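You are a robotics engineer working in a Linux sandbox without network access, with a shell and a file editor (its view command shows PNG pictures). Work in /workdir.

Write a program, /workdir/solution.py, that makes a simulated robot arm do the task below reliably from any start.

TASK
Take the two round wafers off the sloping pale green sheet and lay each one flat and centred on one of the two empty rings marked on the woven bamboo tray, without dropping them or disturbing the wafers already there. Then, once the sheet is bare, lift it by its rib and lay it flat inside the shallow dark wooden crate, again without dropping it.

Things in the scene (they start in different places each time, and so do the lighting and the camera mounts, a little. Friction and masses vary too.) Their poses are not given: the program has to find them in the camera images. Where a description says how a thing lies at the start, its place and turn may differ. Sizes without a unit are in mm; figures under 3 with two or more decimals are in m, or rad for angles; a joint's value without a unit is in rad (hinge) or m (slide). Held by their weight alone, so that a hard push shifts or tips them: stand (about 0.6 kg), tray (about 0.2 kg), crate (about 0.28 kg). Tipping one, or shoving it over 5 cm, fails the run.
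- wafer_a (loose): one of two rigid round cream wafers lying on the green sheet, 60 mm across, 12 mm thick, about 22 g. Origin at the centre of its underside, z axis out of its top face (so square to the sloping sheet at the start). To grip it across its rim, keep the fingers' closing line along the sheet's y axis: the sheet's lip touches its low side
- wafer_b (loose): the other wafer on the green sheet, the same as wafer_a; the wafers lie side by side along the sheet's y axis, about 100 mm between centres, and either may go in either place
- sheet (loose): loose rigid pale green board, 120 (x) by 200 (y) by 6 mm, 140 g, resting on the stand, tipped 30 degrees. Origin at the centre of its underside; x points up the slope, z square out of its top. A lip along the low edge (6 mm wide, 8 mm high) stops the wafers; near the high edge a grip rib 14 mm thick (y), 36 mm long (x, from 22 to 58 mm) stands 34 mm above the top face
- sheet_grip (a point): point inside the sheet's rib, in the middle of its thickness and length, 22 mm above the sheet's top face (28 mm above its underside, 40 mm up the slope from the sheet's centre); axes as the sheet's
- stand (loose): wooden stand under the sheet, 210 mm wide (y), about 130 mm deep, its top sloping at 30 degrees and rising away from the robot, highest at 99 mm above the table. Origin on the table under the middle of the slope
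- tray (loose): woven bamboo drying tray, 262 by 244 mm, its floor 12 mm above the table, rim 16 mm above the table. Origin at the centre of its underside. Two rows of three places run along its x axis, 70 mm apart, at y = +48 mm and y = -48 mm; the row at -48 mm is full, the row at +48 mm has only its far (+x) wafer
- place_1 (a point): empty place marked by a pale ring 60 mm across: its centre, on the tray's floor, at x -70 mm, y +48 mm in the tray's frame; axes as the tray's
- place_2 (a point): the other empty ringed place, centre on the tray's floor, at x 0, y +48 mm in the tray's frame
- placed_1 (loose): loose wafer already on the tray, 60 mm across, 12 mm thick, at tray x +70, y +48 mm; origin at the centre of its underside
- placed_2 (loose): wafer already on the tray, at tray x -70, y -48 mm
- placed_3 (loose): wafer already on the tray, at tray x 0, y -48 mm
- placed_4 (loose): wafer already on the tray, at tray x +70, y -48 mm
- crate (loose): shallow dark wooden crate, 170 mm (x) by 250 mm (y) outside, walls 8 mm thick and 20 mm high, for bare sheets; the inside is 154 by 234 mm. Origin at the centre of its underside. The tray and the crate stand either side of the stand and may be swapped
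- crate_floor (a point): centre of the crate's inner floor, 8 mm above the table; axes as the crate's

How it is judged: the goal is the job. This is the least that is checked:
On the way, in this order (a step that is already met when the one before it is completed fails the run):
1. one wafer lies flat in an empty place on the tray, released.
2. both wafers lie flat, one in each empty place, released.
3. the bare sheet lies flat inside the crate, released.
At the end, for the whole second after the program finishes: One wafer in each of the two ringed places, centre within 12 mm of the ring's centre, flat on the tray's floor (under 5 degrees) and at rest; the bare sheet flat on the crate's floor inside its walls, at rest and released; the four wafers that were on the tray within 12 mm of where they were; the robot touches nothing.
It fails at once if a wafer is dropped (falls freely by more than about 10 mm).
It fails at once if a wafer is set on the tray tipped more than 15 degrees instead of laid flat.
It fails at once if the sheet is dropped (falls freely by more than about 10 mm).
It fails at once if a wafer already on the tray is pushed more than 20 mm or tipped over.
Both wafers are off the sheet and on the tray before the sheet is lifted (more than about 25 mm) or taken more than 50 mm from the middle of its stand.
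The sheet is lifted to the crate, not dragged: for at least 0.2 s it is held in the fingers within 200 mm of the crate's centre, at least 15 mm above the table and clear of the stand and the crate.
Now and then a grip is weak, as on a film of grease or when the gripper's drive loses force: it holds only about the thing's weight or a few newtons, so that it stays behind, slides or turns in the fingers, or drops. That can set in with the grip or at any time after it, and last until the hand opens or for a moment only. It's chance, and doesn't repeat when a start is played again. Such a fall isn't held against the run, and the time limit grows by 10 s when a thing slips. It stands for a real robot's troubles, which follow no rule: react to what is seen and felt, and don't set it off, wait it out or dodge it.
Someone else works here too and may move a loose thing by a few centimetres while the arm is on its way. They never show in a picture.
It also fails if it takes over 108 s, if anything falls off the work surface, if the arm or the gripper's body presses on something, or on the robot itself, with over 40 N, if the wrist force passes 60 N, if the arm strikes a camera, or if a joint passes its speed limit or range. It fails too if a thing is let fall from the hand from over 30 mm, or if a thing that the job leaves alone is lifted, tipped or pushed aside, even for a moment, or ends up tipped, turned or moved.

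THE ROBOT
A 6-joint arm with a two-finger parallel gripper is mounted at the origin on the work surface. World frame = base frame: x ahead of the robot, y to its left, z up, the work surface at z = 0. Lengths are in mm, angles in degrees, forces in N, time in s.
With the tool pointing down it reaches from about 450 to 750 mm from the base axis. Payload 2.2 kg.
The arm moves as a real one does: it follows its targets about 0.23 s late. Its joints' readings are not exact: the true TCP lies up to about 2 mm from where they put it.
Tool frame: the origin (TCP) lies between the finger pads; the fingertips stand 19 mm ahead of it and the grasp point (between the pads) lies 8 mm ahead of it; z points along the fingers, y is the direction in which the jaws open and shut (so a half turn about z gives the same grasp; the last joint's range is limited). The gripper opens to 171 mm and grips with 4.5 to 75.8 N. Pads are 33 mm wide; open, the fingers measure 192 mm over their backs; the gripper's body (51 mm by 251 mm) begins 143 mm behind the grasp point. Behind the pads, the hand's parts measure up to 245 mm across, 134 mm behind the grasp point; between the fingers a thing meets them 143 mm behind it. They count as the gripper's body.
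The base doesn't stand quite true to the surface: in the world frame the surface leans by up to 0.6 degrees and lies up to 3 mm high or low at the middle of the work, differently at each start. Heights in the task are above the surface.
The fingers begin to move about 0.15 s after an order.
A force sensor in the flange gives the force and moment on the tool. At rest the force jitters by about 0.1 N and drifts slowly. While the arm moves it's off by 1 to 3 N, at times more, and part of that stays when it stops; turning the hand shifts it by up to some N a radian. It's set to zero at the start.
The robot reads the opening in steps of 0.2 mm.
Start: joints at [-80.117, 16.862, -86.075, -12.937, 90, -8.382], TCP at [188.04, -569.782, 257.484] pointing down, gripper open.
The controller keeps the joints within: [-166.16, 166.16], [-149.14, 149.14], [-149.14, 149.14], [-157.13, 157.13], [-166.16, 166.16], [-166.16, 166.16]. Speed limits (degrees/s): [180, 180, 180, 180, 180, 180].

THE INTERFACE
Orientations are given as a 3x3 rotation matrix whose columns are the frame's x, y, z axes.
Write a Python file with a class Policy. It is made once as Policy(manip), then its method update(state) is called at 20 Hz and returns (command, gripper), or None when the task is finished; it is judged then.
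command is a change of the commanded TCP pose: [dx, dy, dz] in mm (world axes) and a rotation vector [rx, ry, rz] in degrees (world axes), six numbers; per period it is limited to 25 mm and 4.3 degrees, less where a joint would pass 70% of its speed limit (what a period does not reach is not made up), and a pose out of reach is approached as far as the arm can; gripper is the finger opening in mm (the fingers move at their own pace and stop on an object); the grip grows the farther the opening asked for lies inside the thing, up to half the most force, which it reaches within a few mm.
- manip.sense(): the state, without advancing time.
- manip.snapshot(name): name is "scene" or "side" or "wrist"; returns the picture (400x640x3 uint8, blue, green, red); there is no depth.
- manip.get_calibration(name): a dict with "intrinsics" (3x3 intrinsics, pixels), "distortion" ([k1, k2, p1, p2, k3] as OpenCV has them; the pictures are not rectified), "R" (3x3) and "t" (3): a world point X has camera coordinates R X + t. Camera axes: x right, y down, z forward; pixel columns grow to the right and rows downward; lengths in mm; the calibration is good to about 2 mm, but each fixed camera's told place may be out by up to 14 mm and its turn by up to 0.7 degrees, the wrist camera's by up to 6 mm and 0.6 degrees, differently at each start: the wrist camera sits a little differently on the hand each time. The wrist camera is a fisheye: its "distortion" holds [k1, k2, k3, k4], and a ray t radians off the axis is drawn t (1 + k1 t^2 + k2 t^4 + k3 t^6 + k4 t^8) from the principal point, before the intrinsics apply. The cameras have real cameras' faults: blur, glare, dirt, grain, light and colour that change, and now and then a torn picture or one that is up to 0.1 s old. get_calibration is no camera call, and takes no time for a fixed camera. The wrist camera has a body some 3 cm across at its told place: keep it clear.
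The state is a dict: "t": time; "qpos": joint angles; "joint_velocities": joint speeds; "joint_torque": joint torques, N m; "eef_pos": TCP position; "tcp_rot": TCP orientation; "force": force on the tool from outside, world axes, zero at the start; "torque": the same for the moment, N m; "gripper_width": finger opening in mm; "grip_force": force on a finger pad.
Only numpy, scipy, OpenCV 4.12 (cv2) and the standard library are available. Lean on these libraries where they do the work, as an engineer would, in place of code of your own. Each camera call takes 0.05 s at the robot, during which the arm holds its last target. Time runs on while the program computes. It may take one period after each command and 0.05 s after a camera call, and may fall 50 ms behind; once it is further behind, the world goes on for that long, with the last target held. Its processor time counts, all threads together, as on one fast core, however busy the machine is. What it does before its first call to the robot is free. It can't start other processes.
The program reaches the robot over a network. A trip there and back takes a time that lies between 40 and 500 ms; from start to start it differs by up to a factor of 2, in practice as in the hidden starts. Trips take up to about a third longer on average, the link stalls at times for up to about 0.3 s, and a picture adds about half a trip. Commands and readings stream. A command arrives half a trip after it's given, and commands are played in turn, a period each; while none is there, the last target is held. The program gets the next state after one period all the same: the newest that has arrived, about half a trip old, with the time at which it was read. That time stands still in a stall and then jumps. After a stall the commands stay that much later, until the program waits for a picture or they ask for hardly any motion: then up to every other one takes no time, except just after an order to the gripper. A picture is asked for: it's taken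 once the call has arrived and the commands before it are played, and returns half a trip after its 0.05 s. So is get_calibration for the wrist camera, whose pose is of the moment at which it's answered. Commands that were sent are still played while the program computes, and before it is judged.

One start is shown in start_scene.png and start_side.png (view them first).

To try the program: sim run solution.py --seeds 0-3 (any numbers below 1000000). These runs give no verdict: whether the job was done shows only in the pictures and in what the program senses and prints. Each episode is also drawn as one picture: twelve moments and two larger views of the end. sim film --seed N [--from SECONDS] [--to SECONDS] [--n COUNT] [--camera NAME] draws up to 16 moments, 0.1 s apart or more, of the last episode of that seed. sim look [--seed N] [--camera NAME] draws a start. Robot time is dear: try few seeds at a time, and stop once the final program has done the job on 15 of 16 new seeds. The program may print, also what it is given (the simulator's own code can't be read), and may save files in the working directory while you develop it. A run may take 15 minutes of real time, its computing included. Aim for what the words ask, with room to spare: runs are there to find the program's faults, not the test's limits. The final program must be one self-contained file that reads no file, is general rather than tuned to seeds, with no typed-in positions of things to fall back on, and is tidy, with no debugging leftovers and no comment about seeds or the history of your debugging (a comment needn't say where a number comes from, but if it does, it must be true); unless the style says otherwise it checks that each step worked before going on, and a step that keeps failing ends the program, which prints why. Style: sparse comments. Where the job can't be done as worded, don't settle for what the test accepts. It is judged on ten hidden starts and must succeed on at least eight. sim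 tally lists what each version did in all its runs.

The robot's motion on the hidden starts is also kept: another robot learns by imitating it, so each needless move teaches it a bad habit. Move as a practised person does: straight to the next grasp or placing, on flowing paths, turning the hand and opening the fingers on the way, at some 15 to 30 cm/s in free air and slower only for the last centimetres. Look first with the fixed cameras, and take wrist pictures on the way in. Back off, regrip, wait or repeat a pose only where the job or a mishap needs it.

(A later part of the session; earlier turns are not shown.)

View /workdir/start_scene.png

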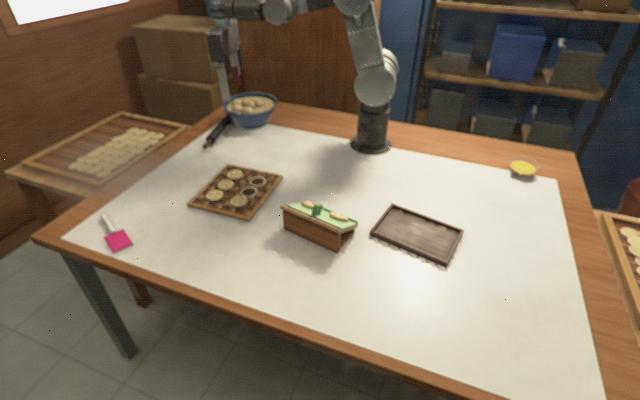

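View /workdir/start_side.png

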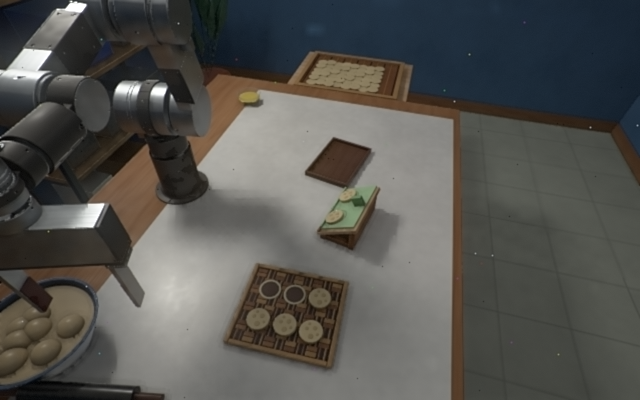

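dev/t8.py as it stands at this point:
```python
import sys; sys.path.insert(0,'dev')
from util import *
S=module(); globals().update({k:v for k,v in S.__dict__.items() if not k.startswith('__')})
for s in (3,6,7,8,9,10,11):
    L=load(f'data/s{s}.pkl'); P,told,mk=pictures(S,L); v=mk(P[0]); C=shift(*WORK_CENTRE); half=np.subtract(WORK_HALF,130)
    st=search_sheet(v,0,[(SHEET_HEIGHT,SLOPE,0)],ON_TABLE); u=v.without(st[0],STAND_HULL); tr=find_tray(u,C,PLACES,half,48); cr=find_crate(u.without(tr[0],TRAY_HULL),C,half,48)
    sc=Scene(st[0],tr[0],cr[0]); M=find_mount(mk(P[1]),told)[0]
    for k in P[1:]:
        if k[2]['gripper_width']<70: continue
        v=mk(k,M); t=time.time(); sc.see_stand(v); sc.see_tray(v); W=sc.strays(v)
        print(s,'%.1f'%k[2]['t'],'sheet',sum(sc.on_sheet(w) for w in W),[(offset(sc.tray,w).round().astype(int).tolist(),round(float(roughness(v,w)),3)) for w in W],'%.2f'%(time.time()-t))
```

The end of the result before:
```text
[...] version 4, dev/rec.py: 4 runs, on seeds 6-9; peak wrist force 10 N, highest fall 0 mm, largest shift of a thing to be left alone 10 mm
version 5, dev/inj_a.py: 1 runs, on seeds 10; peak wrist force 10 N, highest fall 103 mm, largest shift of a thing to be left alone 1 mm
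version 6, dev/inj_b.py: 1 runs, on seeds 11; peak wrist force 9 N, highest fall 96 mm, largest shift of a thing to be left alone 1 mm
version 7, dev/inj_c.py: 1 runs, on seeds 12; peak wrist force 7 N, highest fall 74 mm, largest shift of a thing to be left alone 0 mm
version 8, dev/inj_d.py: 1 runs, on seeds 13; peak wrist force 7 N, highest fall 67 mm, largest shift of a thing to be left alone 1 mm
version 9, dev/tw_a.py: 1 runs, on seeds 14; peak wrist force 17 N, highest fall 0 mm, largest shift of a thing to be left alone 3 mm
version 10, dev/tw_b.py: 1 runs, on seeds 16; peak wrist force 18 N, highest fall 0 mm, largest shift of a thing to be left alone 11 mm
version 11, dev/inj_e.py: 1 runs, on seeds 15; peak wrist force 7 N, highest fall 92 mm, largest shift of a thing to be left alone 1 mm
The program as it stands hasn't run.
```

```bash
cd /workdir && cat -n solution.py | sed -n 985,1100p; cat dev/util.py; python3 dev/t8.py
```

```text
   985	    # ---- the sheet
   986	
   987	    def move_sheet(self):
   988	        scene = self.scene
   989	
   990	        def read_sheet(view):
   991	            if scene.sheet is scene.stand:
   992	                return view if scene.see_stand(view) else None
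   993	            sheet, support = best([find_sheet(view, scene.sheet, ANYHOW), fit(view, sheet_model, scene.sheet, ANYHOW, (10, 6, 4, 3, 2, 2))])
   994	            if support > GOOD_FIT + 0.1:
   995	                scene.sheet = sheet
   996	                return view
   997	
   998	        def read_crate(view):
   999	            self.check_hold()
  1000	            sheet, support = find_held_sheet(view, view.tool @ in_hand)
  1001	            sheet = sheet if support > GOOD_FIT else view.tool @ in_hand
  1002	            return inv(view.tool) @ sheet, scene.see_crate(view.without(sheet, SHEET_HULL))
  1003	
  1004	        def check(view):
  1005	            sheet, support = fit(view, sheet_model, view.tool @ in_hand, (10, 10, 5, 3, 3, 5), (8, 5, 3, 2, 2))
  1006	            if support > GOOD_FIT:
  1007	                scene.see_crate(view.without(sheet, SHEET_HULL))
  1008	                return sheet
  1009	
  1010	        for _ in range(2):
  1011	            yield from self.fly(self.above(scene.sheet @ RIB_GRASP), RIB_OPENING)
  1012	            yield from self.look(read_sheet, "the sheet")
  1013	            if distance(self.target, self.above(scene.sheet @ RIB_GRASP)) < 40:
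  1014	                break
  1015	        yield from self.grip(reachable(scene.sheet @ RIB_GRASP), RIB_THICKNESS)
  1016	        in_hand, back = inv(self.tool) @ scene.sheet, 20
  1017	        for _ in range(5):
  1018	            yield from self.fly(scene.crate @ shift(-back, 0, CRATE_FLOOR + 60) @ inv(in_hand), radius=120)
  1019	            in_hand, seen = yield from self.look(read_crate, "the sheet in the fingers")
  1020	            back = 20 if seen else back + 40
  1021	            goal = reachable(scene.crate @ shift(z=CRATE_FLOOR) @ inv(in_hand))
  1022	            droop = CRATE_FLOOR - apply(inv(scene.crate) @ goal @ in_hand, SHEET_HULL)[:, 2].min()
  1023	            if seen and self.lined_up(goal) and (yield from self.set_down(goal, RIB_OPENING, 5 + droop)):
  1024	                break
  1025	        else:
  1026	            raise GiveUp("cannot set the sheet down in the crate")
  1027	        scene.sheet = yield from self.look(check, "the sheet in the crate")
  1028	        if not scene.sheet_in_crate():
  1029	            raise Mishap("the sheet does not lie flat inside the crate")
  1030	
  1031	    def recover_sheet(self):
  1032	        """Find the sheet however it lies. Returns True if that is flat in the crate."""
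  1033	        if self.held_width:
  1034	            raise GiveUp("stuck with the sheet in the fingers")
  1035	        scene, self.opening = self.scene, RIB_OPENING
  1036	        yield from self.back_off(max(190 - self.target[2, 3], 0))
  1037	        yield from self.wait(6)
  1038	        view = yield from self.look(lambda view: view, "anything")
  1039	        attitudes = [(SHEET_HEIGHT, SLOPE, 0), (10, 0, 0), (40, 45, 0), (45, 10, 25), (45, 10, -25)]
  1040	        sheet, support = search_sheet(view, yaw_of(scene.sheet), attitudes, ANYHOW)
  1041	        if support > GOOD_FIT + 0.2:
  1042	            scene.sheet = sheet
  1043	            scene.see_crate(view.without(sheet, SHEET_HULL))
  1044	            return scene.sheet_in_crate()
  1045	        for name in ("side", "scene"):
  1046	            sheet, support = best([(sheet, support), search_sheet(self.picture(name), yaw_of(scene.sheet), attitudes, ANYHOW)])
  1047	        if support < GOOD_FIT:
  1048	            raise Mishap("the sheet is nowhere in sight")
  1049	        scene.sheet = sheet
  1050	        return False
import copy,pickle,glob,time,sys
import numpy as np, cv2
np.set_printoptions(precision=2,suppress=True,linewidth=200)
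def overlay(S,view,items,scale=2,crop=None):
    im=(255*np.clip(view.image*0.85,0,1)**.8).astype('u1'); im[view.hidden>0]=im[view.hidden>0]*[1,.8,.8]
    im=cv2.resize(im,None,fx=scale,fy=scale,interpolation=cv2.INTER_CUBIC)
    for model,F in items:
        o=model(S.apply(S.inv(F),view.camera[:3,3]))
        for u in view.project(S.apply(F,o[:,:3]))[0]: cv2.circle(im,tuple(np.round((u+.5)*scale-.5).astype(int)),1,(0,0,255),-1)
    if crop: im=im[int(crop[1]*scale):int(crop[3]*scale),int(crop[0]*scale):int(crop[2]*scale)]
    return im
def grid(ims,n):
    ims=ims+[0*ims[0]]*(-len(ims)%n); return np.vstack([np.hstack(ims[i:i+n]) for i in range(0,len(ims),n)])
def desc(S,F): return f"{F[:3,3]} yaw {S.yaw_of(F):.1f} lean {S.lean(F):.1f}"
def load(f):
    L=[]
    with open(f,'rb') as h:
        while True:
            try: L.append(pickle.load(h))
            except EOFError: return L
def last(i=-1): return sorted(glob.glob('/workdir/data/run_*'))[i]
def module():
    import types
    S=types.ModuleType('S'); exec(compile(open('/workdir/solution.py').read(),'solution.py','exec'),S.__dict__); return S
def pictures(S,L):
    out=[]; cal={}
    for i,e in enumerate(L):
        if e[0] in('sense','state'): st=e[1]
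        if e[0]=='cal':
            cal[e[2]]=e[1]
            if e[2]=='wrist': told=S.inv(S.join(st['tcp_rot'],st['eef_pos']))@S.inv(S.join(e[1]['R'],e[1]['t']))
        if e[0]=='snapshot': out.append((e[2],e[1],L[i+1][1]))
    def mk(k,M=told):
        n,im,st=k; T=S.join(st['tcp_rot'],st['eef_pos']); c=cal[n]
        return S.View(im,c,T@M if n=='wrist' else S.inv(S.join(c['R'],c['t'])),T,st['gripper_width'])
    return out,told,mk
3 3.9 sheet 2 [([-88, 358, 59], 0.036), ([-57, 258, 59], 0.03)] 0.11
3 10.8 sheet 0 [([4, 46, 12], 0.04)] 0.11
3 13.4 sheet 1 [([3, 49, 12], 0.024), ([-72, 59, 12], 0.048), ([-88, 360, 56], 0.034)] 0.12
3 13.8 sheet 1 [([3, 49, 12], 0.024), ([-72, 59, 12], 0.042), ([-89, 361, 57], 0.034)] 0.13
3 20.5 sheet 0 [([4, 46, 12], 0.029), ([-65, 46, 12], 0.042)] 0.13
6 4.1 sheet 1 [([23, -359, 59], 0.031)] 0.14
6 4.5 sheet 1 [([23, -359, 57], 0.034)] 0.11
6 11.2 sheet 1 [([5, 49, 12], 0.031), ([15, -270, 56], 0.015)] 0.14
6 13.9 sheet 1 [([6, 48, 12], 0.023), ([17, -258, 57], 0.034)] 0.15
6 20.4 sheet 0 [([-62, 51, 12], 0.026), ([5, 50, 12], 0.029)] 0.14
6 22.2 sheet 0 [([-67, 48, 12], 0.021), ([5, 50, 12], 0.025)] 0.13
7 3.9 sheet 2 [([77, 423, 60], 0.034), ([52, 321, 59], 0.029)] 0.12
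7 4.2 sheet 2 [([78, 423, 59], 0.034), ([53, 321, 59], 0.031)] 0.11
7 10.3 sheet 0 [([3, 45, 12], 0.028)] 0.13
7 13.3 sheet 1 [([3, 48, 12], 0.022), ([78, 425, 57], 0.032)] 0.12
7 20.3 sheet 0 [([-65, 46, 12], 0.031), ([2, 45, 12], 0.026)] 0.17
8 4.0 sheet 2 [([1, -227, 61], 0.026), ([33, -321, 62], 0.028)] 0.10
8 4.4 sheet 2 [([1, -229, 61], 0.028), ([33, -323, 61], 0.028)] 0.10
8 11.0 sheet 1 [([4, 50, 12], 0.038), ([-5, -237, 52], 0.011)] 0.12
8 13.5 sheet 1 [([3, 49, 12], 0.023), ([1, -225, 61], 0.027)] 0.10
8 13.7 sheet 1 [([3, 49, 12], 0.023), ([1, -225, 62], 0.03)] 0.11
8 20.1 sheet 0 [([3, 50, 12], 0.028), ([-68, 49, 12], 0.037)] 0.12
9 3.9 sheet 2 [([13, 78, 12], 0.038), ([-31, -269, 60], 0.026), ([-42, -373, 59], 0.041)] 0.14
9 11.1 sheet 1 [([4, 48, 12], 0.03), ([-34, -277, 56], 0.014)] 0.16
9 13.8 sheet 1 [([98, 71, 21], 0.05), ([2, 47, 12], 0.019), ([-31, -269, 59], 0.045)] 0.14
9 21.2 sheet 0 [([-65, 48, 12], 0.031), ([2, 48, 12], 0.029)] 0.14
10 4.2 sheet 2 [([230, 362, 59], 0.047), ([199, 259, 59], 0.037)] 0.10
10 8.1 sheet 2 [([199, 263, 58], 0.026), ([230, 365, 58], 0.022)] 0.12
10 9.9 sheet 2 [([230, 361, 60], 0.033), ([200, 259, 60], 0.031)] 0.12
10 15.8 sheet 1 [([-1, 46, 12], 0.028), ([232, 365, 59], 0.015)] 0.11
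10 18.7 sheet 1 [([-82, -72, 23], 0.049), ([232, 361, 62], 0.028)] 0.11
10 23.0 sheet 0 [([-1, 48, 12], 0.027), ([104, 251, -1], 0.021)] 0.11
10 24.8 sheet 0 [([1, 49, 12], 0.024), ([106, 253, 1], 0.026)] 0.11
10 31.0 sheet 0 [([0, 46, 12], 0.028), ([-69, 46, 12], 0.027)] 0.11
11 3.6 sheet 2 [([97, -400, 58], 0.034), ([113, -303, 58], 0.04)] 0.10
11 8.7 sheet 1 [([114, -307, 63], 0.021), ([32, -155, 3], 0.022)] 0.12
11 11.3 sheet 1 [([112, -309, 65], 0.026), ([30, -158, 4], 0.029)] 0.14
11 17.3 sheet 1 [([0, 49, 12], 0.035), ([114, -306, 61], 0.017)] 0.12
11 20.0 sheet 1 [([114, -303, 59], 0.04)] 0.10
11 20.3 sheet 1 [([114, -303, 59], 0.035)] 0.10
11 23.6 sheet 1 [([113, -305, 60], 0.034)] 0.10
11 24.7 sheet 1 [([114, -304, 59], 0.039)] 0.10
11 31.1 sheet 0 [([-71, 48, 12], 0.035), ([0, 49, 12], 0.028)] 0.14
```

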